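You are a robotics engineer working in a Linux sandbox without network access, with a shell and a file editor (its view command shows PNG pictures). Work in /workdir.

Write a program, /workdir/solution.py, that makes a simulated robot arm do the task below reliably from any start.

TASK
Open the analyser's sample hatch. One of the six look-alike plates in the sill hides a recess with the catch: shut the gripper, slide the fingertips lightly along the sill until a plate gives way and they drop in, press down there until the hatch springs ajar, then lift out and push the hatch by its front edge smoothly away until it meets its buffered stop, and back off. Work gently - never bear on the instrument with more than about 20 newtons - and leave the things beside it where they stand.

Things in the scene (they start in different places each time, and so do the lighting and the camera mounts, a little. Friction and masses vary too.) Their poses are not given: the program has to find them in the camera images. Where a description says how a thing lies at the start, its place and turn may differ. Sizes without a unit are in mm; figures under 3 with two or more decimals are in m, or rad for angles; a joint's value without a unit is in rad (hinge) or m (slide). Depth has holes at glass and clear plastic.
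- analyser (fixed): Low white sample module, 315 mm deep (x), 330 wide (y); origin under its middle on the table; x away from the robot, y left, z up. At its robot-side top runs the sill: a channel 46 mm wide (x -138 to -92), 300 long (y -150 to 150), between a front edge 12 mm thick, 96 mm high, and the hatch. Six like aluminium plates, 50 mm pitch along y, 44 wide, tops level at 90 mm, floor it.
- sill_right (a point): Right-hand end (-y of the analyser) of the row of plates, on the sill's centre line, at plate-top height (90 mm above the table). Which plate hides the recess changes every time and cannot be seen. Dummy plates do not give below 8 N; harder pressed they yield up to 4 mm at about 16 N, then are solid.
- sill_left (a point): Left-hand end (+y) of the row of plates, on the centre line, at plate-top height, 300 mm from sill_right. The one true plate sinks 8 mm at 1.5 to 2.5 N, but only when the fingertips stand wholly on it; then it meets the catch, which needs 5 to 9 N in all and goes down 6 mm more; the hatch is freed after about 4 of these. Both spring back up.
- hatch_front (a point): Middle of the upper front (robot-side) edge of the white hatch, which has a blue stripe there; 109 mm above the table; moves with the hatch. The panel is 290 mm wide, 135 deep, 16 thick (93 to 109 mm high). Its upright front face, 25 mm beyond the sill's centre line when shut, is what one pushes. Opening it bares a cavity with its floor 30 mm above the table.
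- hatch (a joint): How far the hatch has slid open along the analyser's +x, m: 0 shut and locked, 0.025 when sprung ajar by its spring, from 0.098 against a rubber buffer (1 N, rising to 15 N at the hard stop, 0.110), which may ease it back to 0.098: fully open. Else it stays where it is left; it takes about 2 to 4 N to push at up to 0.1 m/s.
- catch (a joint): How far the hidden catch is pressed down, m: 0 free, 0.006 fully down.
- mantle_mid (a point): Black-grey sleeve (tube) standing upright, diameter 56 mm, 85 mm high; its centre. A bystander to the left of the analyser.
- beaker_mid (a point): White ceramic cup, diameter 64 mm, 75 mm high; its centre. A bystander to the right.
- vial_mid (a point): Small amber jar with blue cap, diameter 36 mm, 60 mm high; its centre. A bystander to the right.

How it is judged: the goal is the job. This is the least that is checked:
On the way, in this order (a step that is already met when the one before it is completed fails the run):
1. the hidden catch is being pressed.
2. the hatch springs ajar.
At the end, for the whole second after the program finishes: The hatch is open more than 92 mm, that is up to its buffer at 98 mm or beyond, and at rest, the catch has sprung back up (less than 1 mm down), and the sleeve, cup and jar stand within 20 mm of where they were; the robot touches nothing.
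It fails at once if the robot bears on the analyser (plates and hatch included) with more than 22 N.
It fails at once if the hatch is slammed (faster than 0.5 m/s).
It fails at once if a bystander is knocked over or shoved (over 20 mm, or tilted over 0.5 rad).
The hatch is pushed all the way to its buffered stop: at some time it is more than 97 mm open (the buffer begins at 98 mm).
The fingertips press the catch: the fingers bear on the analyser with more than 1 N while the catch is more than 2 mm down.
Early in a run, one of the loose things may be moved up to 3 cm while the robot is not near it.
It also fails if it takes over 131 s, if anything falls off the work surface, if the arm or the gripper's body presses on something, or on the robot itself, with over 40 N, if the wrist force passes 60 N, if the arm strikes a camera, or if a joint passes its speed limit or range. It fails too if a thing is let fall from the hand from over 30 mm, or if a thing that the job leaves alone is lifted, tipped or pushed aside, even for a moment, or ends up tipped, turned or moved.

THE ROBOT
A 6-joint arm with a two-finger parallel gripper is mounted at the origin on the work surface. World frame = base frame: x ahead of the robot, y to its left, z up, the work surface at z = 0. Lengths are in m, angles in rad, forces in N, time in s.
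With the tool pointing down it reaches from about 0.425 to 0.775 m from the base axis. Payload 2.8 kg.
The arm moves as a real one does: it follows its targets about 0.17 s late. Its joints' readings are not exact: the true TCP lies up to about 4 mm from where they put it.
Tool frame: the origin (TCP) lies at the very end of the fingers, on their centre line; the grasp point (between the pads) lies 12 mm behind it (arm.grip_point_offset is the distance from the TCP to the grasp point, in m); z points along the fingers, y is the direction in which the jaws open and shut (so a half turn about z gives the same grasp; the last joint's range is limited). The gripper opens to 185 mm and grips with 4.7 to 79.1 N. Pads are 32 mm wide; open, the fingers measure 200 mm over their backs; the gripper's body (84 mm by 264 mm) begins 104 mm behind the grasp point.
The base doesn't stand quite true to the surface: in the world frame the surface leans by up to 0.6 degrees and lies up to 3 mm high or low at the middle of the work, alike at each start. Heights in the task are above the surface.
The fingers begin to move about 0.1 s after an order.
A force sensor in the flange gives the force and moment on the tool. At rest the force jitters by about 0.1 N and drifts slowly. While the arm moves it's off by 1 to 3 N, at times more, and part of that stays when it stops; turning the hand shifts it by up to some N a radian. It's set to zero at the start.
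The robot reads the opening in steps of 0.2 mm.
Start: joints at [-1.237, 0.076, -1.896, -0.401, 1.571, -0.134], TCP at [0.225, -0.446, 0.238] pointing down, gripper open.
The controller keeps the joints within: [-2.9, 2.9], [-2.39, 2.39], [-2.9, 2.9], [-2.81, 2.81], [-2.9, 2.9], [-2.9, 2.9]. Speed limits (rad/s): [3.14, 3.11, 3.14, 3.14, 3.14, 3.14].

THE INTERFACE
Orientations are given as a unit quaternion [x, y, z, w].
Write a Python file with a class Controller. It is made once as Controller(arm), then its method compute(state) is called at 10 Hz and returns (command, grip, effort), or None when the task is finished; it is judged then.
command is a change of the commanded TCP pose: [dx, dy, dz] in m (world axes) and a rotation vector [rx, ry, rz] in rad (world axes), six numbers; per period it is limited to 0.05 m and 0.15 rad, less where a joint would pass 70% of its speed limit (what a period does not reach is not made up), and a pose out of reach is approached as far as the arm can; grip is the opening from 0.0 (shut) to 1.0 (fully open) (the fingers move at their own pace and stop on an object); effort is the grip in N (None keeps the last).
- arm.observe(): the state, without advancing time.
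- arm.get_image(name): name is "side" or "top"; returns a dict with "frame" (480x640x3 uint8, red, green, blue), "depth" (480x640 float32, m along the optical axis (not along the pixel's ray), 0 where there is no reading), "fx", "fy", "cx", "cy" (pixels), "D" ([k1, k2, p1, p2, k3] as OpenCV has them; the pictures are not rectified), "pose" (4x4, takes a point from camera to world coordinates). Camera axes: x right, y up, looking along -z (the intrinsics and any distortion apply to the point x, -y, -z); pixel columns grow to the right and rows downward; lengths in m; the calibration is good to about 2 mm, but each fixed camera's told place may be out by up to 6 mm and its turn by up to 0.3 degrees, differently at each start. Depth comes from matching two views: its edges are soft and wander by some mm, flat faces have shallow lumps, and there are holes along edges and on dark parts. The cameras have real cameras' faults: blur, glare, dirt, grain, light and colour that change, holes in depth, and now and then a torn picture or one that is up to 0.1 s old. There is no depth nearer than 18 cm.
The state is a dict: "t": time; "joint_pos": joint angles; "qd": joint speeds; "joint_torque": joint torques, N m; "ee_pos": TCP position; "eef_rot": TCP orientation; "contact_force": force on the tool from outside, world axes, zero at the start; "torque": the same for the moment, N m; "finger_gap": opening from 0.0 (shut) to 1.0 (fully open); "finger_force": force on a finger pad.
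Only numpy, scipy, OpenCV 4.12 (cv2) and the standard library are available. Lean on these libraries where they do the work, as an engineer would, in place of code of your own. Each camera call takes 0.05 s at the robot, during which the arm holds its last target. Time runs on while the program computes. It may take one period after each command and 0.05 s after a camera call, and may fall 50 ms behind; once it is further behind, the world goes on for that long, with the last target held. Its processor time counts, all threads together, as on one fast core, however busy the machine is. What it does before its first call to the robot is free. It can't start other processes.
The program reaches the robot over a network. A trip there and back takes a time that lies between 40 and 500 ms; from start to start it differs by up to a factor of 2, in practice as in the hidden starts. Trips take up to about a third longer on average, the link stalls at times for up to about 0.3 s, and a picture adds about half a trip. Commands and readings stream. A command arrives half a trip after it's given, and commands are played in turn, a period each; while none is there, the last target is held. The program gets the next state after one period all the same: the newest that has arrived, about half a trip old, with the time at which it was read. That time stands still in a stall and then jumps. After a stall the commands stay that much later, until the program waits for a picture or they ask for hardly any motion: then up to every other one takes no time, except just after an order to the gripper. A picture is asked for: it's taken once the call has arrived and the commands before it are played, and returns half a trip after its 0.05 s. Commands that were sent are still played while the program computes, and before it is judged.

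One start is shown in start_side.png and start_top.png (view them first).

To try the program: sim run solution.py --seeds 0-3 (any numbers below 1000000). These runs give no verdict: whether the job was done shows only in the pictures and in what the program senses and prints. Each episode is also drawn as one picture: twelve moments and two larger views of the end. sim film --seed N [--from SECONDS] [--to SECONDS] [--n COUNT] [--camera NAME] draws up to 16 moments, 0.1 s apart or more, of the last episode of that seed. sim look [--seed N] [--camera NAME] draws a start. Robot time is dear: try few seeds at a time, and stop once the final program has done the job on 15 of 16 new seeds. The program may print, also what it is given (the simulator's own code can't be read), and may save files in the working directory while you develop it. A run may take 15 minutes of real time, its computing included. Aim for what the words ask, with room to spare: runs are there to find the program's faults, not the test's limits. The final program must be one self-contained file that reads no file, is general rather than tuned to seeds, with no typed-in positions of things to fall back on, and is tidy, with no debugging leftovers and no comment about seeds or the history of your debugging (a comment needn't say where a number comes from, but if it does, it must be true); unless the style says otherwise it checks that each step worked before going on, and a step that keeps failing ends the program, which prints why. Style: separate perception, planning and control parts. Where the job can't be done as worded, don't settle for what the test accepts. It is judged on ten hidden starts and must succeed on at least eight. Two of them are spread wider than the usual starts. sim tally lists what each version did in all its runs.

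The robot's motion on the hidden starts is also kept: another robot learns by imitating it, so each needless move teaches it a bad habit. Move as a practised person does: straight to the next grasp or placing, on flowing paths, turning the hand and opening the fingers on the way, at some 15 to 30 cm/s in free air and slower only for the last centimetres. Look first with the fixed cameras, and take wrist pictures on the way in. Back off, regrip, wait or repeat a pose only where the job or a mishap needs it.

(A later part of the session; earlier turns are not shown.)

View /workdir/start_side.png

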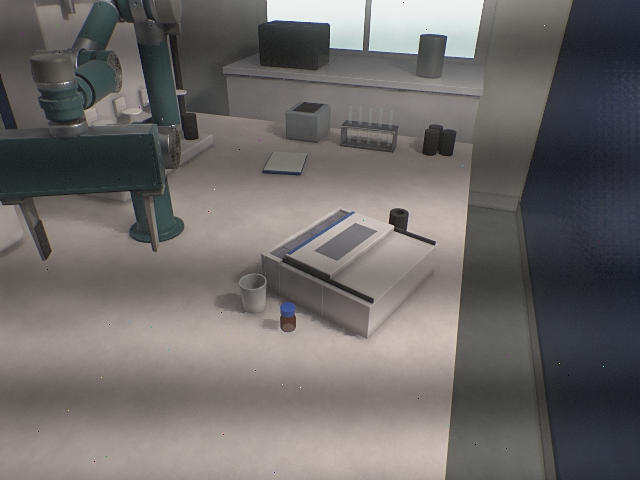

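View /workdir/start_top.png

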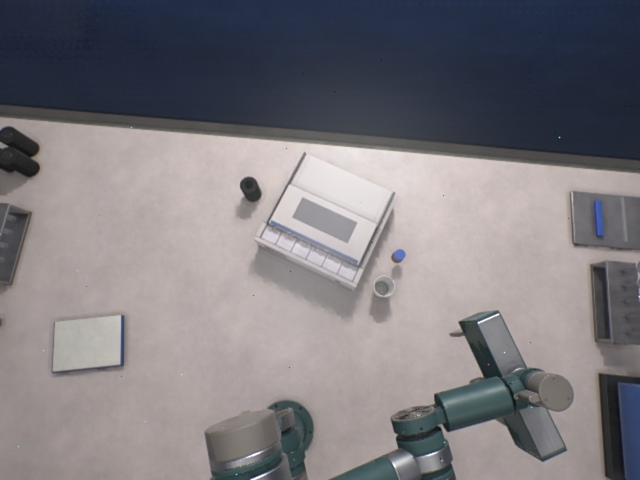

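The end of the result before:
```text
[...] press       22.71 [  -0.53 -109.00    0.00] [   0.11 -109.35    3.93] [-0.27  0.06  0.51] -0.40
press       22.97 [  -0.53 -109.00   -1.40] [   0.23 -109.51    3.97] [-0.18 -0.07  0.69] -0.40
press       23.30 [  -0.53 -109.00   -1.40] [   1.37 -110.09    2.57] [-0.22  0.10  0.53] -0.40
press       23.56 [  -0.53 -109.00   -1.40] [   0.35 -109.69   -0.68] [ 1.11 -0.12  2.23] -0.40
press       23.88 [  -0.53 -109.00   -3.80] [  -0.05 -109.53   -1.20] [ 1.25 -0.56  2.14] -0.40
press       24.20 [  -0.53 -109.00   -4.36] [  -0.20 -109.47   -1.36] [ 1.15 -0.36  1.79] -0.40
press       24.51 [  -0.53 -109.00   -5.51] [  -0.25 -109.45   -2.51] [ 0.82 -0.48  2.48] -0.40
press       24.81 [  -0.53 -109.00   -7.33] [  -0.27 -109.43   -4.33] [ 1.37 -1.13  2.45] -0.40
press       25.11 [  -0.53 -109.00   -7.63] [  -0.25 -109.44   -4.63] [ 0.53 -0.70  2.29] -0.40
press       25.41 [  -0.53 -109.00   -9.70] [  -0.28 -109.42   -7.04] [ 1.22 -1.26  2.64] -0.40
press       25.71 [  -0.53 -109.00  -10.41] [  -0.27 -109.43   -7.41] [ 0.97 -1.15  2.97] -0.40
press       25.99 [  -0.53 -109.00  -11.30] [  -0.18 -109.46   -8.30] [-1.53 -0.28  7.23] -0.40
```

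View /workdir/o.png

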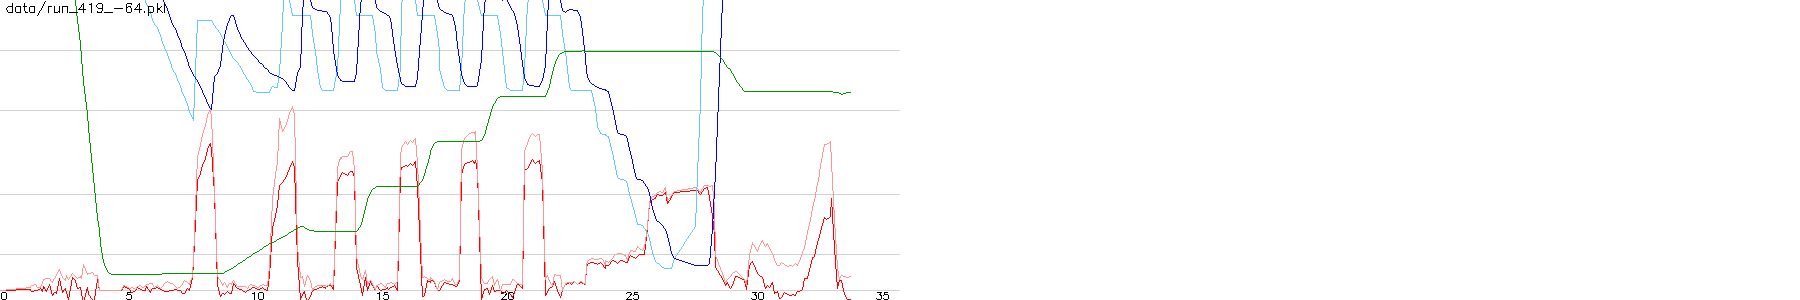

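```bash
cd /workdir && cat tail.py
```

```bash
cd /workdir && cat head.py; cat off.py; cat model.py
```

```text


# ------------------------------------------------------------------------------------------ planning

SKI_TILT = 0.08                           # the fingertips' leading edge is raised, to ride over the joints
HOVER = 0.012                             # above the plates: more than the cameras' error in height
PUSH_HEIGHT = 0.008                       # above the plates
RADIAL_SLOPE = 0.12                       # least change of the distance from the base per length of sill
LAST_JOINT_LIMIT = 2.6


def azimuth(point):
    return np.arctan2(point[1], point[0])


def bezier(*points):
    return BPoly(np.array(points, float)[:, None, :], [0, 1])(np.linspace(0, 1, 200))


def paced(path, speed, acceleration, end_speed=0.0):
    """One point of a finely sampled path for each period, and the share of the path done by then."""
    way = np.r_[0.0, np.cumsum(np.linalg.norm(np.diff(path, axis=0), axis=1))]
    if way[-1] < 1e-5:
        return path[-1:], np.ones(1)
    gathering, braking = 2 * acceleration * way, 2 * acceleration * (way[-1] - way) + end_speed ** 2
    pace = np.minimum(speed, np.sqrt(np.minimum(gathering, braking)))
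    times = np.r_[0.0, np.cumsum(2 * np.diff(way) / (pace[1:] + pace[:-1] + 1e-9))]
    done = np.interp(np.linspace(0, times[-1], int(np.ceil(times[-1] / PERIOD)) + 1)[1:], times, way)
    return np.column_stack([np.interp(done, way, axis) for axis in path.T]), done / way[-1]


class Plan:
    """Poses and paths in the sill frame. Points are those of the heel, the fingertips' trailing edge.

    The slide begins at the end of the sill that is farther from the robot: drawn inward the fingertips
    ride lightly, while pushed outward their friction makes them dig in. `along` is y counted in the
    direction of the slide, and the plates are numbered in the order in which it meets them.
    """

    def __init__(self, sill, state):
        self.sill = sill
        self.base = sill.to_local(np.zeros(3))
        self.direction = 1.0 if self.base[1] > 0 else -1.0
        leaning = Rotation.from_matrix(sill.axes) * Rotation.from_euler("x", self.direction * SKI_TILT)
        self.orientation = self._choose_orientation(leaning, state)
        self.heel = (self.orientation.inv() * leaning).apply([0.0, -self.direction * FINGER_WIDTH / 2, 0.0])
        self.stands = PLATE_CENTRES - FINGER_WIDTH / 2      # `along` with the fingertips in mid-plate
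        self.landing = self.stands[0] + 0.003               # a little away from the sill's end wall
        self.turning, self.track = self._lay_track()
        self.eased, self.profile = self._lay_profile()

    def _choose_orientation(self, leaning, state):
        """Jaws across the sill, by the shorter turn that keeps the last joint within its range."""
        now = Rotation.from_quat(state["eef_rot"])
        ends = [self.sill.to_world([0.0, y, 0.0]) for y in PLATE_CENTRES[[0, -1]]]
        swings = np.array([azimuth(end) - azimuth(state["ee_pos"]) for end in ends])

        def cost(orientation):
            turn = (orientation * now.inv()).as_rotvec()[2]
            return np.abs(state["joint_pos"][5] + swings - turn).max() > LAST_JOINT_LIMIT, abs(turn)

        return min((leaning * Rotation.from_euler("xz", [np.pi, yaw]) for yaw in (np.pi / 2, -np.pi / 2)), key=cost)

    def along(self, point):
        return self.direction * point[1]

    def _lay_track(self):
        """The turning point, and x as a function of `along`.

        The shoulder and elbow stick when they reverse or nearly stand still. So the track leaves the sill's
        centre line by a few millimetres, to keep nearing the base at a clear rate up to a turning point and
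        to leave it as clearly after. That point lies where the heel has just tried a plate.
        """
        nearest, step = self.along(self.base), 0.001
        turning = min(PLATE_CENTRES - PLATE_PITCH / 2 + 0.014, key=lambda along: abs(along - nearest))
        along = np.arange(self.stands[0], self.stands[-1] + 2 * step, step)
        straight = (along - nearest) / -self.base[0]
        wanted = np.where(along < turning, np.minimum(straight, -RADIAL_SLOPE), np.maximum(straight, RADIAL_SLOPE))
        x = np.cumsum(wanted - straight) * step
        return turning, (along, x - (x.max() + x.min()) / 2)

    def _lay_profile(self):
        """The stretches on which the fingertips are eased off, and their target height as a function of `along`.

        Under load, stiction turns a joint's reversal into a surge of force. So after the first touch and at
        the turning point the target rises over the plate just tried, and glides back in before the next.
        """
        start, turn = self.landing, self.turning
        eased = [(-np.inf, start + 0.040)]
        knots = [(start + 0.005, 0.004), (start + 0.036, -0.0008)]
        if turn < self.stands[-1]:
            eased.append((turn - 0.003, turn + 0.034))
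            knots += [(turn - 0.003, -0.0008), (turn, 0.0025), (turn + 0.005, 0.0025), (turn + 0.030, -0.0005)]
        return eased, tuple(zip(*knots))

    def is_eased(self, along):
        return any(first < along < last for first, last in self.eased)

    def on_sill(self, along, height):
        return np.array([np.interp(along, *self.track), self.direction * along, height])

    def sliding(self, along, surface):
        return self.on_sill(along, surface + np.interp(along, *self.profile))

    def approach(self, start):
        """A swing about the base from `start` that comes down over the first plate."""
        ends = [self.sill.to_world(point) for point in (start, self.on_sill(self.landing, HOVER))]
        first, last = (np.array([np.hypot(*end[:2]), azimuth(end), end[2]]) for end in ends)
        radius, angle, z = bezier(first, last + 0.12 * UP, last + 0.05 * UP, last).T
        return self.sill.to_local(np.column_stack([radius * np.cos(angle), radius * np.sin(angle), z]))

    def into_recess(self, start, carried, sunk):
        """To where the fingertips stand wholly on the plate whose edge the heel passed between two places."""
        seen = PLATE_PITCH * np.floor((sunk + 0.012) / PLATE_PITCH)
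        margin = min(0.004, (sunk - carried) / 2)
        edge = np.clip(seen, carried + margin, sunk - margin)
        return bezier(start, self.on_sill(np.clip(self.along(start), edge + 0.008, edge + 0.011), start[2]))

    def tries(self):
        """Two rounds of places for trying the plates singly, the second farther on; clear of the end walls."""
        return self.stands - [0.003, 0, 0, 0, 0, 0], self.stands + [0.006, 0.008, 0.008, 0.008, 0.008, 0.004]

    def hop(self, start, along, surface):
        """Up, along the sill and down to just over the plates at `along`."""
        clear, end = np.array([*start[:2], surface + 0.004]), self.on_sill(along, surface + 0.004)
        return np.vstack([bezier(start, clear), bezier(clear, clear + 0.008 * UP, end + 0.008 * UP, end)])

    def push(self, start, surface, opening):
        """On to the hatch's face, well clear of its side rails, and on to just short of the buffer."""
        offset = self.direction * FINGER_WIDTH / 2
        y, height = np.clip(start[1] + offset, -0.08, 0.08) - offset, surface + PUSH_HEIGHT
        shut = HATCH_FACE - FINGER_HALF_THICKNESS
        before, end = [shut + opening - 0.010, y, height], [shut + HATCH_BUFFER - 0.006, y, height]
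        run_up = [before[0] - 0.02, y, height]
        if start[2] < surface:
            clear = [*start[:2], surface + 0.002]
            way_in = [bezier(start, clear), bezier(clear, [*start[:2], height + 0.004], run_up, before)]
        else:
            way_in = [bezier(start, [*run_up[:2], start[2]], run_up, before)]
        return np.vstack([*way_in, bezier(before, end)])

    @staticmethod
    def retreat(start):
        """Back off the hatch's face and up; and speeds that let the buffer relax without flinging the hatch."""
        path = bezier(start, start + [-0.03, 0, 0], start + [-0.04, 0, 0.01], start + [-0.05, 0, 0.07])
        return path, np.interp(np.linalg.norm(path - start, axis=1), [0.008, 0.04], [0.025, 0.16])


# ------------------------------------------------------------------------------------------- control

GRIP_FORCE = 30.0
LONGEST_DELAY = 12                        # periods from a command to the reading that shows it carried out
START_SAG = 0.0008                        # the arm starts this far below its commanded pose
CREEP_SPEED = 0.005
SLIDE_SPEED = 0.018
SLIDE_LOAD = (4.0, 5.4)                   # the range aimed for
SLIDE_GAIN = 1.5e-4                       # m/s per N; low, because the readings come late
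CARRIED = 2.6                             # more than the true plate bears at the top of its travel
FIRM = 3.5                                # more than it bears anywhere short of the catch
HEAVY = 8.5                               # a dummy plate is yielding
HARD = 11.5                               # more than the catch needs


class Hand:
    """The heel's target, place and load in the sill frame; makes the commands that move it."""

    def __init__(self, plan, state):
        self.plan = plan
        self.bias = np.zeros(3)
        self.tcp = state["ee_pos"] + START_SAG * UP
        self.orientation = Rotation.from_quat(state["eef_rot"])
        self.target = self._heel(self.tcp, self.orientation)
        self.update(state)

    def _heel(self, tcp, orientation):
        return self.plan.sill.to_local(tcp + orientation.apply(self.plan.heel))

    def update(self, state):
        self.place = self._heel(state["ee_pos"], Rotation.from_quat(state["eef_rot"]))
        self.reading = state["contact_force"] @ self.plan.sill.axes
        self.is_shut = state["finger_gap"] < 0.02

    @property
    def force(self):
        return self.reading - self.bias

    def move(self, target, orientation=None):
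        orientation = self.orientation if orientation is None else orientation
        tcp = self.plan.sill.to_world(target) - orientation.apply(self.plan.heel)
        command = np.r_[tcp - self.tcp, (orientation * self.orientation.inv()).as_rotvec()]
        self.target, self.tcp, self.orientation = np.array(target, float), tcp, orientation
        return command

    def follow(self, path, speed, acceleration):
        for point in paced(path, speed, acceleration)[0]:
            yield self.move(point)

    def catch_up(self):
        """Hold until the readings show the heel at its target."""
        for _ in range(20):
            if np.linalg.norm(self.place - self.target) < 0.002:
                return
            yield self.move(self.target)

    def lower(self, speed, floor):
        """One period's step down, not below `floor`."""
        height = self.target[2]
        return self.move([*self.target[:2], min(height, max(height - speed * PERIOD, floor))])

    def safe_floor(self):
        """The lowest target that a dummy plate's spring (2 N/mm) takes up gently, however late the readings are."""
        return self.place[2] - np.clip((HARD + 2.0 - self.force[2]) / 2000.0, 0.0, 0.003)


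class Controller:
    """Runs the steps of the job. Each step is a generator that yields one command per period."""

    def __init__(self, arm):
        self.arm = arm
        self.steps = self.plan = self.hand = None
        self.shut = {}                    # the shut hatch's frame as each camera sees it
        self.surface = None               # height of the plate tops as felt
        self.dummies = set()              # plates that have carried the fingertips

    def compute(self, state):
        try:
            if self.steps is None:
                self.look(state)
                self.steps = self.job()
            self.hand.update(state)
            return next(self.steps), 0.0, GRIP_FORCE
        except Failure as failure:
            print(f"Stopped: {failure}.")
        except StopIteration:
            pass
        return None

    def job(self):
        try:
            yield from self.approach()
            yield from self.release_hatch()
            yield from self.open_hatch()
        except Failure:
            start = self.hand.target
            yield from self.hand.follow(bezier(start, start + 0.06 * UP), 0.15, 0.3)
            raise

    def look(self, state):
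        """Find the analyser; look again if a camera misses it or the two disagree."""
        for looks_left in (2, 1, 0):
            views = {name: View(self.arm.get_image(name)) for name in ("top", "side")}
            self.shut = locate_hatch(views)
            if (len(self.shut) == 2 and agree(*self.shut.values())) or (len(self.shut) == 1 and not looks_left):
                self.plan = Plan(sill_frame(views, self.shut), state)
                self.hand = Hand(self.plan, state)
                return
        raise Failure("the cameras disagree on the analyser's place" if self.shut else "the analyser is not in view")

    def opening(self):
        """The hatch's opening, or None if no camera can make it out. The side camera sees under the hand."""
        for name in ("side", "top", "side"):
            if name in self.shut:
                opening = measure_opening(View(self.arm.get_image(name)), self.shut[name])
                if opening is not None:
                    return opening
        return None

    def approach(self):
        """Swing over to the first plate, turning and shutting the hand on the way."""
        hand = self.hand
        turn = Slerp([0, 1], Rotation.concatenate([hand.orientation, self.plan.orientation]))
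        for point, done in zip(*paced(self.plan.approach(hand.target), 0.28, 0.45, CREEP_SPEED)):
            share = min(done / 0.9, 1.0)
            yield hand.move(point, turn(share * share * (3 - 2 * share)))
        if not hand.is_shut:
            yield from hand.catch_up()
        if not hand.is_shut:
            raise Failure("the gripper does not shut")

    def release_hatch(self):
        """Find the true plate and press its catch; if the slide does not get there, try the plates one by one."""
        plan, hand = self.plan, self.hand
        if (yield from self.touch_down()):
            if (yield from self.press()):
                return
        elif (yield from self.slide()) and (yield from self.press(dropped_in=True)):
            return
        print("The hatch is not free yet; trying the plates one by one.")
        for stands in plan.tries():
            untried = dict(enumerate(stands))
            while untried:
                here = plan.along(hand.target)
                plate = min(untried, key=lambda n: (n in self.dummies, abs(untried[n] - here)))
                yield from hand.follow(plan.hop(hand.target, untried.pop(plate), self.surface), 0.15, 0.3)
                yield from hand.catch_up()
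                hand.bias = hand.reading
                if (yield from self.press()):
                    return
        raise Failure("no plate frees the hatch")

    def touch_down(self):
        """Feel down to the first plate, zero the force and learn the plates' height. True if that plate gave way."""
        hand = self.hand
        heights, readings = [], []
        for _ in range(200):
            if hand.place[2] > HOVER + 0.002:
                hand.bias = hand.reading
            elif hand.force[2] > FIRM and readings:
                break
            elif hand.place[2] < -HOVER - PLATE_TRAVEL - 0.004:
                raise Failure("the sill is not where it was seen")
            else:
                heights.append(hand.place[2])
                readings.append(hand.reading)
                hand.bias = np.median(readings[:8], axis=0)
            yield hand.lower(CREEP_SPEED, min(hand.safe_floor(), HOVER - 0.003))
        else:
            raise Failure("the arm does not come down to the sill")

        stop = (heights[-1] + hand.place[2]) / 2
        rise, loads = np.array(heights) - stop, np.array(readings)[:, 2]
        # The true plate gives way as far as the catch, or only a little if the toe overhangs the next plate.
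        for travel in (PLATE_TRAVEL, 0.002):
            on_plate, in_air = loads[(rise > 0.0002) & (rise < 0.0008 + travel / 2)], loads[rise > travel + 0.001]
            if len(on_plate) > 1 and len(in_air) > 1 and np.median(on_plate) - np.median(in_air[-12:]) > 0.85:
                self.surface = stop + travel
                return True
        self.surface = hand.place[2]
        hand.bias = np.median(readings[-12:], axis=0)
        self.dummies.add(0)
        return False

    def slide(self):
        """Slide lightly along the sill. True, with the fingertips wholly on it, once a plate gives way."""
        plan, hand = self.plan, self.hand
        along, end, speed, trim = plan.landing, plan.stands[-1] + 0.006, 0.0, 0.0
        for _ in range(3):                                  # ease off the first plate before moving on
            yield hand.move(plan.sliding(along, self.surface))
        carried_at, sunk_at, lingered = plan.landing, [], 0
        while lingered < 2 * LONGEST_DELAY:
            here, sunk, load = plan.along(hand.place), self.surface - hand.place[2], hand.force[2]
            if here > plan.landing + 0.008 and (load > HEAVY or np.linalg.norm(hand.force) > 14.0):
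                return False
            if load > FIRM or (load > CARRIED and sunk < 0.0002):
                carried_at, sunk_at = here, []
                self.dummies.update(np.flatnonzero(np.abs(here - PLATE_CENTRES) < 0.012))
                if load < HEAVY - 1.0:
                    self.surface -= min(sunk, 0.00002)      # follows the sill's slope, but not a sinking plate
            elif sunk > 0.0002 and here > plan.landing + 0.024:
                sunk_at.append(here)
                if sunk > 0.0004 or len(sunk_at) > 6:
                    yield from hand.follow(plan.into_recess(hand.target, carried_at, sunk_at[0]), 0.04, 0.2)
                    return True
            elif sunk < -0.0007:                            # clear of the plates: what is read is bias
                hand.bias = hand.bias + 0.2 * hand.force

            if not plan.is_eased(here):
                trim = min(trim + SLIDE_GAIN * (np.clip(load, *SLIDE_LOAD) - load) * PERIOD, 0.0008)
            speed = min(speed + 0.06 * PERIOD, SLIDE_SPEED, max(CREEP_SPEED, 1.5 * (plan.stands[-1] - along)))
            along = min(along + speed * PERIOD, end)
            lingered += along == end
            yield hand.move(plan.sliding(along, self.surface - trim))
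        return False

    def press(self, dropped_in=False):
        """Press down where the fingertips stand, short of the catch's end stop. True if the hatch is then ajar.

        After a drop the catch's height follows from the plates'; otherwise it is felt for. The target stays
        within a dummy plate's give until the fingertips are surely in the recess.
        """
        hand = self.hand
        catch, free_down_to = self.surface - PLATE_TRAVEL, np.inf
        in_recess = pressed = False
        targets = deque([np.inf], maxlen=LONGEST_DELAY)
        for _ in range(100):
            height, load = hand.place[2], hand.force[2]
            on_top = not dropped_in and height > self.surface - 0.0007
            if dropped_in:
                in_recess |= load <= FIRM and height < self.surface - 0.0032
            elif load <= FIRM:
                catch, free_down_to = min(catch, height), height
            elif free_down_to is not None:
                catch, free_down_to = np.clip(catch, height, free_down_to), None
            pressed = catch - height > CATCH_RELEASE + 0.0006
            if pressed or load > (FIRM if on_top else HARD):
                break
            shortfall = max(0.0, height - targets[0])       # what the joints' stiction keeps back
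            floor = self.surface - 0.001 if on_top else catch - CATCH_TRAVEL + 0.0006 - shortfall
            yield hand.lower(0.012, floor if in_recess or on_top else max(floor, hand.safe_floor()))
            targets.append(hand.target[2])
        if catch - hand.place[2] < CATCH_RELEASE - 0.001:
            return False
        opening = self.opening()
        return pressed if opening is None else opening > HATCH_AJAR / 2

    def open_hatch(self):
        """Push the hatch into its buffer and back off; push again if it is then seen short of it."""
        opening = HATCH_AJAR
        for _ in range(2):
            felt_buffer = yield from self.push(opening)
            yield from self.hand.follow(*self.plan.retreat(self.hand.target), 0.3)
            opening = self.opening()
            if opening is None:
                if not felt_buffer:
                    raise Failure("the hatch's buffer was not felt, and no camera shows the hatch")
                print("Done: the buffer was felt, but no camera shows the hatch.")
                return
            if opening > HATCH_BUFFER - 0.004:
                print(f"Done: the hatch is seen {1000 * opening:.0f} mm open.")
                return
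        raise Failure(f"the hatch stays only {1000 * opening:.0f} mm open")

    def push(self, opening):
        """Push briskly to near the buffer, then slowly until it is felt. True if it was."""
        hand = self.hand
        path = self.plan.push(hand.target, self.surface, opening)
        near = path[-1, 0]
        brisk, drags = list(paced(path, 0.07, 0.15, 0.008)[0]), []
        for _ in range(len(brisk) + 60):
            reached, drag = hand.place[0], -hand.force[0]
            if near - 0.045 < reached < near - 0.012:
                drags.append(drag)
            if reached > near - 0.012 and drag > (np.median(drags) if drags else 3.0) + 3.0:
                return True
            if drag > HARD and hand.place[2] > self.surface:
                return False
            if brisk:
                yield hand.move(brisk.pop(0))
            else:                                           # never far ahead of the last reading
                limit = min(max(reached, near - 0.004) + 0.007, near + 0.028)
                step = np.clip(limit - hand.target[0], 0.0, 0.008 * PERIOD)
                yield hand.move(hand.target + [step, 0, 0])
        return False
```

```text
"""Open the analyser's sample hatch: feel along the sill for the hidden catch, press it, push the hatch open.

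Three parts: perception (where the analyser is, how far the hatch is open), planning (poses and paths)
and control (the steps of the job, each guarded by the force sensor and checked before the next).

The sill frame has its origin in the middle of the row of plates, at plate-top height; x points toward
the hatch, y along the sill to the left, z up from the table. Units are m, s, N and rad.
"""
from collections import deque
from dataclasses import dataclass

import cv2
import numpy as np
from scipy import ndimage
from scipy.interpolate import BPoly
from scipy.spatial.transform import Rotation, Slerp

PERIOD = 0.1
UP = np.array([0.0, 0.0, 1.0])

# The analyser
PLATE_HEIGHT = 0.090                      # above the table
PLATE_PITCH = 0.050
PLATE_CENTRES = PLATE_PITCH * (np.arange(6) - 2.5)
PLATE_TRAVEL = 0.008                      # of the true plate, until it meets the catch
CATCH_RELEASE = 0.004
CATCH_TRAVEL = 0.006
HATCH_HEIGHT = 0.109                      # above the table
HATCH_SIZE = np.array([0.135, 0.290])
HATCH_FACE = 0.025                        # x of the shut hatch's front face
HATCH_AJAR = 0.025
HATCH_BUFFER = 0.098
# Dark marks on the hatch, measured in the pictures: from, to (behind the front edge), half width
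HATCH_MARKS = ((0.003, 0.013, 0.139), (0.046, 0.116, 0.090))

FINGER_WIDTH = 0.032
FINGER_HALF_THICKNESS = 0.0075            # of the shut pair, in the direction in which the jaws move


class Failure(Exception):
    """A step of the job could not be done."""


# ---------------------------------------------------------------------------------------- perception

PIXEL = 0.001                             # of the rectified pictures
GOOD_MATCH = 0.7


@dataclass
class Frame:
    """A place and a turn in the world."""
    origin: np.ndarray
    axes: np.ndarray

    @classmethod
    def on_table(cls, table, xy, yaw, height):
        """The frame at `height` over the table plane z = table . (x, y, 1), turned by `yaw`."""
        up = np.array([-table[0], -table[1], 1.0])
        up /= np.linalg.norm(up)
        left = np.cross(up, [np.cos(yaw), np.sin(yaw), 0.0])
        left /= np.linalg.norm(left)
        return cls(np.array([*xy, table @ [*xy, 1.0] + height]), np.column_stack([np.cross(left, up), left, up]))

    @property
    def yaw(self):
        return np.arctan2(self.axes[1, 0], self.axes[0, 0])

    def to_world(self, point):
        return self.origin + self.axes @ point

    def to_local(self, point):
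        return (point - self.origin) @ self.axes


class View:
    """One picture from a fixed camera."""

    def __init__(self, image):
        self.colour = image["frame"]
        self.depth = image["depth"]
        pose = np.asarray(image["pose"], float)
        self.camera = Frame(pose[:3, 3], pose[:3, :3] * [1, -1, -1])      # OpenCV's axes
        self.matrix = np.array([[image["fx"], 0, image["cx"]], [0, image["fy"], image["cy"]], [0, 0, 1.0]])
        self.distortion = np.asarray(image["D"], float)

    def cloud(self):
        """World points of every other pixel; NaN where there is no depth."""
        depth = self.depth[::2, ::2]
        rows, columns = 2 * np.indices(depth.shape, np.float32)
        pixels = np.dstack([columns, rows]).reshape(-1, 1, 2)
        rays = cv2.undistortPoints(pixels, self.matrix, self.distortion).reshape(*depth.shape, 2)
        local = np.dstack([rays, np.ones_like(depth)]) * np.where(depth > 0, depth, np.nan)[..., None]
        return local @ self.camera.axes.T + self.camera.origin

    def rectified(self, frame, corner, size):
        """The frame's xy plane in grey as seen from above, with x along the rows and y down the columns."""
        start = frame.to_world([*corner, 0.0]) - self.camera.origin
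        pixel_to_ray = self.camera.axes.T @ np.column_stack([frame.axes[:, :2] * PIXEL, start])
        maps = cv2.initUndistortRectifyMap(self.matrix, self.distortion, np.linalg.inv(pixel_to_ray), np.eye(3),
                                           tuple(int(n) for n in size), cv2.CV_32FC1)
        return cv2.cvtColor(cv2.remap(self.colour, *maps, cv2.INTER_LINEAR), cv2.COLOR_RGB2GRAY).astype(np.float32)


def fit_table(cloud):
    """The table plane (a, b, c), z = a x + b y + c, from the points ahead of the robot; or None."""
    x, y, z = np.moveaxis(cloud, -1, 0)
    points = cloud[(np.abs(z) < 0.025) & (x > 0.25) & (x < 0.85) & (np.abs(y) < 0.45)][::3]
    if len(points) < 300:
        return None
    design = np.column_stack([points[:, :2], np.ones(len(points))])
    keep = np.ones(len(points), bool)
    for _ in range(4):
        table = np.linalg.lstsq(design[keep], points[keep, 2], rcond=None)[0]
        error = points[:, 2] - design @ table
        keep = np.abs(error) < 2.5 * error[keep].std()
    return table


def find_hatch(cloud, table):
    """Rough xy of the middle of the hatch's front edge and its yaw, from its height and size; or None."""
    height = np.nan_to_num(cloud[..., 2] - cloud[..., :2] @ table[:2] - table[2]).astype(np.float32)
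    height = cv2.medianBlur(height, 3)
    raised = (height > HATCH_HEIGHT - 0.008) & (height < HATCH_HEIGHT + 0.016)
    labels, count = ndimage.label(ndimage.binary_opening(raised, np.ones((4, 4))))
    labels[np.isnan(cloud[..., 2])] = 0
    best, least_misfit = None, 0.05
    for label in range(1, count + 1):
        xy = cloud[labels == label][:, :2]
        if len(xy) < 200 or np.linalg.norm(xy.mean(0)) > 1.0:
            continue
        variances, axes = np.linalg.eigh(np.cov(xy.T))
        misfit = np.abs(np.sqrt(12 * variances) - HATCH_SIZE).max()
        if misfit < least_misfit:
            away = axes[:, 0] * np.sign(axes[:, 0] @ xy.mean(0))
            best, least_misfit = (xy.mean(0) - away * HATCH_SIZE[0] / 2, np.arctan2(away[1], away[0])), misfit
    return best


def draw_hatch(corner, size):
    """The hatch's top as a rectified picture would show it."""
    x, y = np.meshgrid(*(corner[i] + PIXEL * np.arange(size[i]) for i in (0, 1)))
    picture = np.ones(x.shape, np.float32)
    for front, back, half_width in HATCH_MARKS:
        inside = np.minimum(np.minimum(x - front, back - x), half_width - np.abs(y))
        picture -= np.clip(inside / PIXEL + 0.5, 0, 1)
    return cv2.GaussianBlur(picture, (0, 0), 2.0)


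TEMPLATE_CORNER = np.array([0.008, -0.135])
TEMPLATE_SIZE = np.array([123, 271])
TEMPLATE = draw_hatch(TEMPLATE_CORNER, TEMPLATE_SIZE)


def align_hatch(view, rough):
    """The frame of the hatch's front edge from the marks on its top, or None if they do not match."""
    margin = 35
    corner = TEMPLATE_CORNER - margin * PIXEL
    picture = view.rectified(rough, corner, TEMPLATE_SIZE + 2 * margin)
    place = cv2.minMaxLoc(cv2.matchTemplate(picture, TEMPLATE, cv2.TM_CCOEFF_NORMED))[3]
    warp = np.float32([[1, 0, place[0]], [0, 1, place[1]]])
    try:
        match, warp = cv2.findTransformECC(TEMPLATE, picture, warp, cv2.MOTION_EUCLIDEAN,
                                           (cv2.TERM_CRITERIA_COUNT | cv2.TERM_CRITERIA_EPS, 20, 1e-4), None, 5)
    except cv2.error:
        return None
    if match < GOOD_MATCH:
        return None
    shift = corner + PIXEL * (warp @ [*(-TEMPLATE_CORNER / PIXEL), 1.0])
    turn = Rotation.from_euler("z", np.arctan2(warp[1, 0], warp[0, 0])).as_matrix()
    return Frame(rough.to_world([*shift, 0.0]), rough.axes @ turn)


def locate_hatch(views):
    """The shut hatch's frame as each camera sees it; a camera that cannot make it out is left out."""
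    clouds = {name: view.cloud() for name, view in views.items()}
    tables = {name: table for name in views if (table := fit_table(clouds[name])) is not None}
    guesses = [guess for name in tables if (guess := find_hatch(clouds[name], tables[name])) is not None]
    seen = {}
    for name, table in tables.items():
        for xy, yaw in guesses:
            frame = align_hatch(views[name], Frame.on_table(table, xy, yaw, HATCH_HEIGHT))
            if frame is not None:
                seen[name] = frame
                break
    return seen


def agree(one, other):
    """Whether two cameras' frames differ by no more than the errors of their mounts explain."""
    return np.linalg.norm(one.origin - other.origin) < 0.030 and abs(one.yaw - other.yaw) < 0.02


def sill_frame(views, seen):
    """The sill frame from the cameras' hatch frames, each trusted half as much along its line of sight."""
    weights, weighted = np.zeros((3, 3)), np.zeros(3)
    for name, frame in seen.items():
        sight = frame.origin - views[name].camera.origin
        weight = np.eye(3) - 0.5 * np.outer(sight, sight) / (sight @ sight)
        weights += weight
        weighted += weight @ frame.origin
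    axes = Rotation.from_matrix([frame.axes for frame in seen.values()]).mean().as_matrix()
    hatch = Frame(np.linalg.solve(weights, weighted), axes)
    return Frame(hatch.to_world([-HATCH_FACE, 0.0, PLATE_HEIGHT - HATCH_HEIGHT]), axes)


def measure_opening(view, shut):
    """How far the hatch stands from its frame `shut`, or None if it cannot be made out.

    The arm hides part of the hatch, so it is matched in strips and the clearest strip counts.
    """
    before, beyond, strips, width = 15, 125, 5, 30      # pixels
    corner = [TEMPLATE_CORNER[0] - before * PIXEL, -strips * width / 2 * PIXEL - 0.010]
    picture = view.rectified(shut, corner, (TEMPLATE_SIZE[0] + before + beyond, strips * width))
    profiles = np.log(np.median(picture.reshape(strips, width, -1), axis=1) + 5.0).astype(np.float32)
    pattern = TEMPLATE[[TEMPLATE_SIZE[1] // 2]]
    edges = [ndimage.gaussian_filter1d(rows, 2.0, axis=1, order=1) for rows in (profiles, pattern)]
    _, match, _, place = cv2.minMaxLoc(cv2.matchTemplate(*edges, cv2.TM_CCOEFF_NORMED))
    return (place[0] - before) * PIXEL if match > GOOD_MATCH else None
import os; os.environ['OMP_NUM_THREADS']='1'; os.environ['OPENBLAS_NUM_THREADS']='1'
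import sys, numpy as np, importlib, cv2, json, io, contextlib
import solution as so
from model import *
P0=dict(getattr(so,'P',{}))
def run(a):
    seed,par=a
    if hasattr(so,'P'): so.P.update(P0); so.P.update(par)
    r=np.random.default_rng(seed)
    S=so.Frame.on_table(np.array([-.0065,-.006,.004]),[r.uniform(.44,.6),r.uniform(-.17,.2)],r.uniform(-.4,.4),.09)
    if par.get('mid'):
        xy=S.origin[:2]; S=so.Frame.on_table(np.array([-.0065,-.006,.004]),xy,np.arctan2(xy[1],xy[0])+r.uniform(-.12,.12),.09)
    err=r.normal(0,1,3)*[.0038,.0038,.0034]*par.get('err',1)
    E=so.Frame(S.to_world(err),S.axes@Ro.from_rotvec(r.normal(0,.002,3)).as_matrix())
    W=World(S,true=par.get('true',r.integers(6)),trip=r.uniform(.15,.5),mu=r.uniform(.7,1.25),seed=seed,fs=r.uniform(*par.get('fs',(.85,1.1))),sink=r.uniform(1.5,2.7),catch=r.uniform(4.2,7.8))
    so.START_SAG=.0008+par.get('sag',0)*r.uniform(-1,1); W.stall=par.get('stall',.01)
    C=so.Controller(W); marks={}
    def look(st):
        W.get_image(0);W.get_image(0); C.plan=so.Plan(E,st); C.hand=so.Hand(C.plan,st)
        if par.get('last'): k=par.get('k',5); W.true=k if C.plan.direction>0 else 5-k
    C.look=look; C.opening=lambda: W.get_image(0)
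    out=io.StringIO()
    with contextlib.redirect_stdout(out):
      while W.t<130:
        c=C.compute(W.observe())
        if c is None: break
        g=C.steps
        while g.gi_yieldfrom is not None:
            g=g.gi_yieldfrom; marks.setdefault(g.__name__,W.t)
        W.send(c[0])
    W.advance(1); tr=np.array(W.tr)
    m=(tr[:,0]>marks.get('slide',0)+3.2)&(tr[:,0]<marks.get('press',0)-.8); N=tr[m,6] if m.any() else np.array([4.])
    d=C.plan.direction; m2=(tr[:,0]>marks.get('slide',1e9)+1.2)&(tr[:,0]<marks.get('slide',0)+3.6)&(tr[:,3]>-.003); N=np.r_[N,tr[m2,6]] if par.get('early') else N
    return dict(seed=seed,ok=bool(W.maxh>.098 and W.peak<22),peak=W.peak,t=W.t,k=W.true if d>0 else 5-W.true,Nmax=N.max(),lost=(N<1).mean(),heavy=(N>8).mean(),maxh=W.maxh,out=''.join(l for l in out.getvalue().splitlines() if not l.startswith('Done')),y0=C.plan.along(C.plan.base),trip=W.trip,mu=W.mu,err=err*[1,d,1],tr=tr,d=d,marks=marks)
def plot(R,f='o.png'):
    ims=[]
    for r in R:
        im=np.full((200,600,3),255,np.uint8); tr=r['tr']
        X=lambda t:(t*600/max(30,tr[-1,0])).astype(int)
        for v in (0,3,8,15): cv2.line(im,(0,190-v*9),(600,190-v*9),(210,210,210))
        zz=tr[:,3]-(.00256 if r['d']<0 else 0)*1
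        for y,c in ((190-9*tr[:,6],(0,0,255)),(190-9*np.linalg.norm(tr[:,4:7],axis=1),(150,150,255)),(55-10e3*zz.clip(-.014,.01),(255,0,0)),(100-600*tr[:,2]*r['d'],(0,150,0))):
            cv2.polylines(im,[np.c_[X(tr[:,0]),y].astype(np.int32)],False,c)
        cv2.putText(im,'%d k%d y0 %.0f trip %.2f mu %.2f'%(r['seed'],r['k'],r['y0']*1e3,r['trip'],r['mu']),(5,12),0,.45,(0,0,0)); ims.append(im)
    cv2.imwrite(f,np.vstack([np.hstack(ims[i:i+3]) for i in range(0,len(ims)//3*3,3)]))
if __name__=='__main__':
    from multiprocessing import Pool
    a,b=map(int,sys.argv[1].split('-')); np.set_printoptions(precision=1,suppress=True)
    for ps in sys.argv[2:] or ['']:
        par=eval('dict(%s)'%ps)
        with Pool(4) as p: R=p.map(run,[(s,par) for s in range(a,b)])
        for r in R:
            if not r['ok'] or r['peak']>19 or len(sys.argv)<=3 and (r['out'] or b-a<=24): print(r['seed'],r['ok'],'peak %.1f t %.1f k %d Nmax %.1f lost %.2f heavy %.2f maxh %.0f y0 %.0f'%(r['peak'],r['t'],r['k'],r['Nmax'],r['lost'],r['heavy'],r['maxh']*1e3,r['y0']*1e3),r['err']*1e3,r['out'].strip())
        print(ps,'ok',sum(r['ok'] for r in R),'/',len(R),'fallback',sum(bool(r['out']) for r in R),{k:round(float(np.mean([r[k] for r in R])),3) for k in('peak','t','Nmax','lost','heavy')},flush=True)
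    plot(R[:18])
"""Offline stand-in for the arm + sill, identified from logged runs (development only)."""
import numpy as np, math
from scipy.spatial.transform import Rotation as Ro
H,A2,A3,D4,D5,D6=0.26358,0.36394,0.2775,0.06682,0.21233,0.27965
def ry(a): c,s=math.cos(a),math.sin(a); return np.array([[c,0,s],[0,1,0],[-s,0,c]])
def rz(a): c,s=math.cos(a),math.sin(a); return np.array([[c,-s,0],[s,c,0],[0,0,1]])
Q0=np.array([-1.237,0.076,-1.896,-0.4012,1.5708,-0.134])
T6=np.eye(3); S6=1
def fk(q):
    Z=rz(q[0]); p2=Z@[0,D4,H]; p3=p2+Z@ry(q[1])[:,2]*A2; p4=p3+Z@ry(q[1]-q[2])[:,2]*A3
    C=Z@ry(q[1]-q[2]+q[3]); p5=p4+C[:,2]*D5; D=C@rz(q[4]); p=p5-D[:,1]*D6
    ax=np.array([[0,0,1],Z[:,1],-Z[:,1],Z[:,1],C[:,2],-D[:,1]]); o=np.array([[0,0,0],p2,p3,p4,p5,p5])
    return p,D@ry(-q[5])@T6,np.vstack([np.cross(ax,p-o).T,ax.T])
T6=fk(Q0+[0,.00075,-.00044,.0007,0,0])[1].T@Ro.from_quat([8.51738435e-01,-5.23966324e-01,-7.46212194e-04,-6.10275817e-04]).as_matrix()
def ik(q,p,R):
    for _ in range(4):
        a,B,J=fk(q); q=q+np.linalg.solve(J,np.r_[p-a,Ro.from_matrix(R@B.T).as_rotvec()])
    return q
class World:
    def __init__(s,S,true=9,trip=.3,mu=1.,seed=0,fs=1.,stall=.01,sink=2.,catch=7.):
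        s.S=S; s.true=true; s.mu=mu; s.rng=np.random.default_rng(seed); s.trip=trip; s.stall=stall; s.sink=sink; s.catch=catch
        s.kp=np.array([3300,3300,1750,850,420,300.]); s.tf=np.array([5.1,9.9,6.6,2.8,.8,.7])*fs; s.kd=s.kp*.07
        s.q=Q0+[0,.00075,-.00044,.0007,0,0]; s.qt=Q0.copy(); s.qa=Q0.copy(); s.qf=Q0.copy(); s.I=np.zeros(6)
        s.pc,s.Rc,_=fk(Q0); s.t=0; s.queue=[]; s.until=0; s.hist=[]; s.F=np.zeros(3); s.N=0; s.br=np.zeros(2); s.wall={}; s.over={}
        s.peak=0; s.hatch=0; s.free=False; s.maxh=0; s.drift=np.array([5,-1.5,.2]); s.dt=.0025; s.tr=[]; s.link=0; s.k=0; s.record()
    def record(s):
        p,R,J=fk(s.q); s.p,s.R,s.J,s.qJ=p,R,J,s.q.copy()
        s.hist.append(dict(t=s.t,ee_pos=p,eef_rot=Ro.from_matrix(R).as_quat(),contact_force=s.S.axes@(s.F+s.drift*min(1,s.t/3))+s.rng.normal(0,.18,3),torque=np.zeros(3),joint_pos=s.q.copy(),finger_gap=max(0,1-s.t/2)))
        A=s.S.axes; s.Jl=A.T@J[:3]; s.pl=s.S.to_local(p); ex=A.T@R[:,0]; s.ex=ex*np.sign(ex[1]); s.Jw=A.T@J[3:]
        s.tr.append((s.t,*(s.pl-.016*s.ex),*s.F))
    def law(s,k,d):
        if k==s.true:
            f=s.sink*(.55+.45*d/.008) if d<.008 else s.catch+(d-.008)*200 if d<.014 else s.catch+1.2+(d-.014)*6e4
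            if d>.008: f=min(f,s.sink+(d-.008)*6e4)
            if d>.012 and not s.free: s.free=True; s.hatch=.025
        else: f=8.6+1700*d+max(0,d-.004)*6e4
        return min(f,d*4e4)
    def step(s):
        if s.t>=s.until-1e-9 and s.queue and s.queue[0][0]<=s.t:
            c=s.queue.pop(0)[1]; s.pc=s.pc+c[:3]; s.Rc=Ro.from_rotvec(c[3:]).as_matrix()@s.Rc; s.qa=s.qt; s.qt=ik(s.qt,s.pc,s.Rc); s.until=s.t+.1
        u=min(1,1-(s.until-s.t)/.1); v=(s.qa+(s.qt-s.qa)*u-s.qf)/.12; s.qf=s.qf+v*s.dt
        p=s.pl+s.Jl@(s.q-s.qJ); ex=s.ex; y0,z0=p[1]-.016*ex[1],p[2]-.016*ex[2]; y1=y0+.032*ex[1]; sl=ex[2]/ex[1]
        N=0;Fy=0;Fx=0;yc=0
        if p[2]<.005 and abs(p[0])<.03:
            for k in range(6):
                a,b=-.1495+.05*k,-.1005+.05*k
                if y1<a or y0>b: s.over[k]=False; continue
                ya=max(a,y0) if sl>0 else min(b,y1); d=-(z0+sl*(ya-y0))
                if not s.over.get(k): s.wall[k]=d>.0002 and min(y1-a,b-y0)<.002
                s.over[k]=True
                if d<.0002: s.wall[k]=False
                if s.wall[k]: Fy+=-(y1-a)*4e4 if y1-a<b-y0 else (b-y0)*4e4
                elif d>0:
                    f=s.law(k,d); N+=f; yc+=f*(ya-p[1])
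                    if ya>y0 and sl>0: Fy-=f*sl
        if p[2]<.019 and s.free:
            pen=p[0]+.0075-.025-s.hatch
            if 0<pen<.005:
                Fx=-pen*3e4; res=3+(1+(s.hatch-.098)*1170 if s.hatch>.098 else 0)
                if -Fx>res: s.hatch=min(.110,s.hatch+(-Fx-res)/3e4)
                s.maxh=max(s.maxh,s.hatch)
        n=math.hypot(*s.br)
        if n>s.mu*N: s.br*=s.mu*N/n
        s.F=np.array([s.br[0]+Fx,s.br[1]+Fy,N]); s.peak=max(s.peak,np.linalg.norm(s.F)); e=s.qf-s.q
        if N+abs(Fx)+abs(Fy)<3: s.I+=3*s.kp*e*s.dt
        tq=s.kp*e+s.I+s.kd*v+s.F@s.Jl+yc*s.Jw[0]
        dq=np.sign(tq)*np.maximum(0,np.abs(tq)-s.tf)/s.kd*s.dt; s.q=s.q+dq; s.br=s.br-(s.Jl[:2]@dq)*2e4
        s.t+=s.dt; s.k+=1
        if s.k%8==0: s.record()
    def advance(s,T):
        for _ in range(round(T/s.dt)): s.step()
    def observe(s):
        t=s.t-s.trip/2*s.rng.uniform(1,1.25)
        if s.t<s.link: t=min(t,s.stalled)
        s.seen=max(getattr(s,'seen',0),min(len(s.hist)-1,int(t/.02))); return s.hist[s.seen]
    def send(s,c):
        if s.rng.random()<s.stall and s.t>s.link: s.link=s.t+s.rng.uniform(.1,.3); s.stalled=s.t-s.trip/2
        s.queue.append((max(s.t,s.link)+s.trip/2*1.2,np.array(c,float))); s.advance(.1)
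    def get_image(s,name):
        s.advance(s.trip/2)
        while s.queue or s.t<s.until: s.step()
        h=s.hatch; s.advance(.05+s.trip); return h
```

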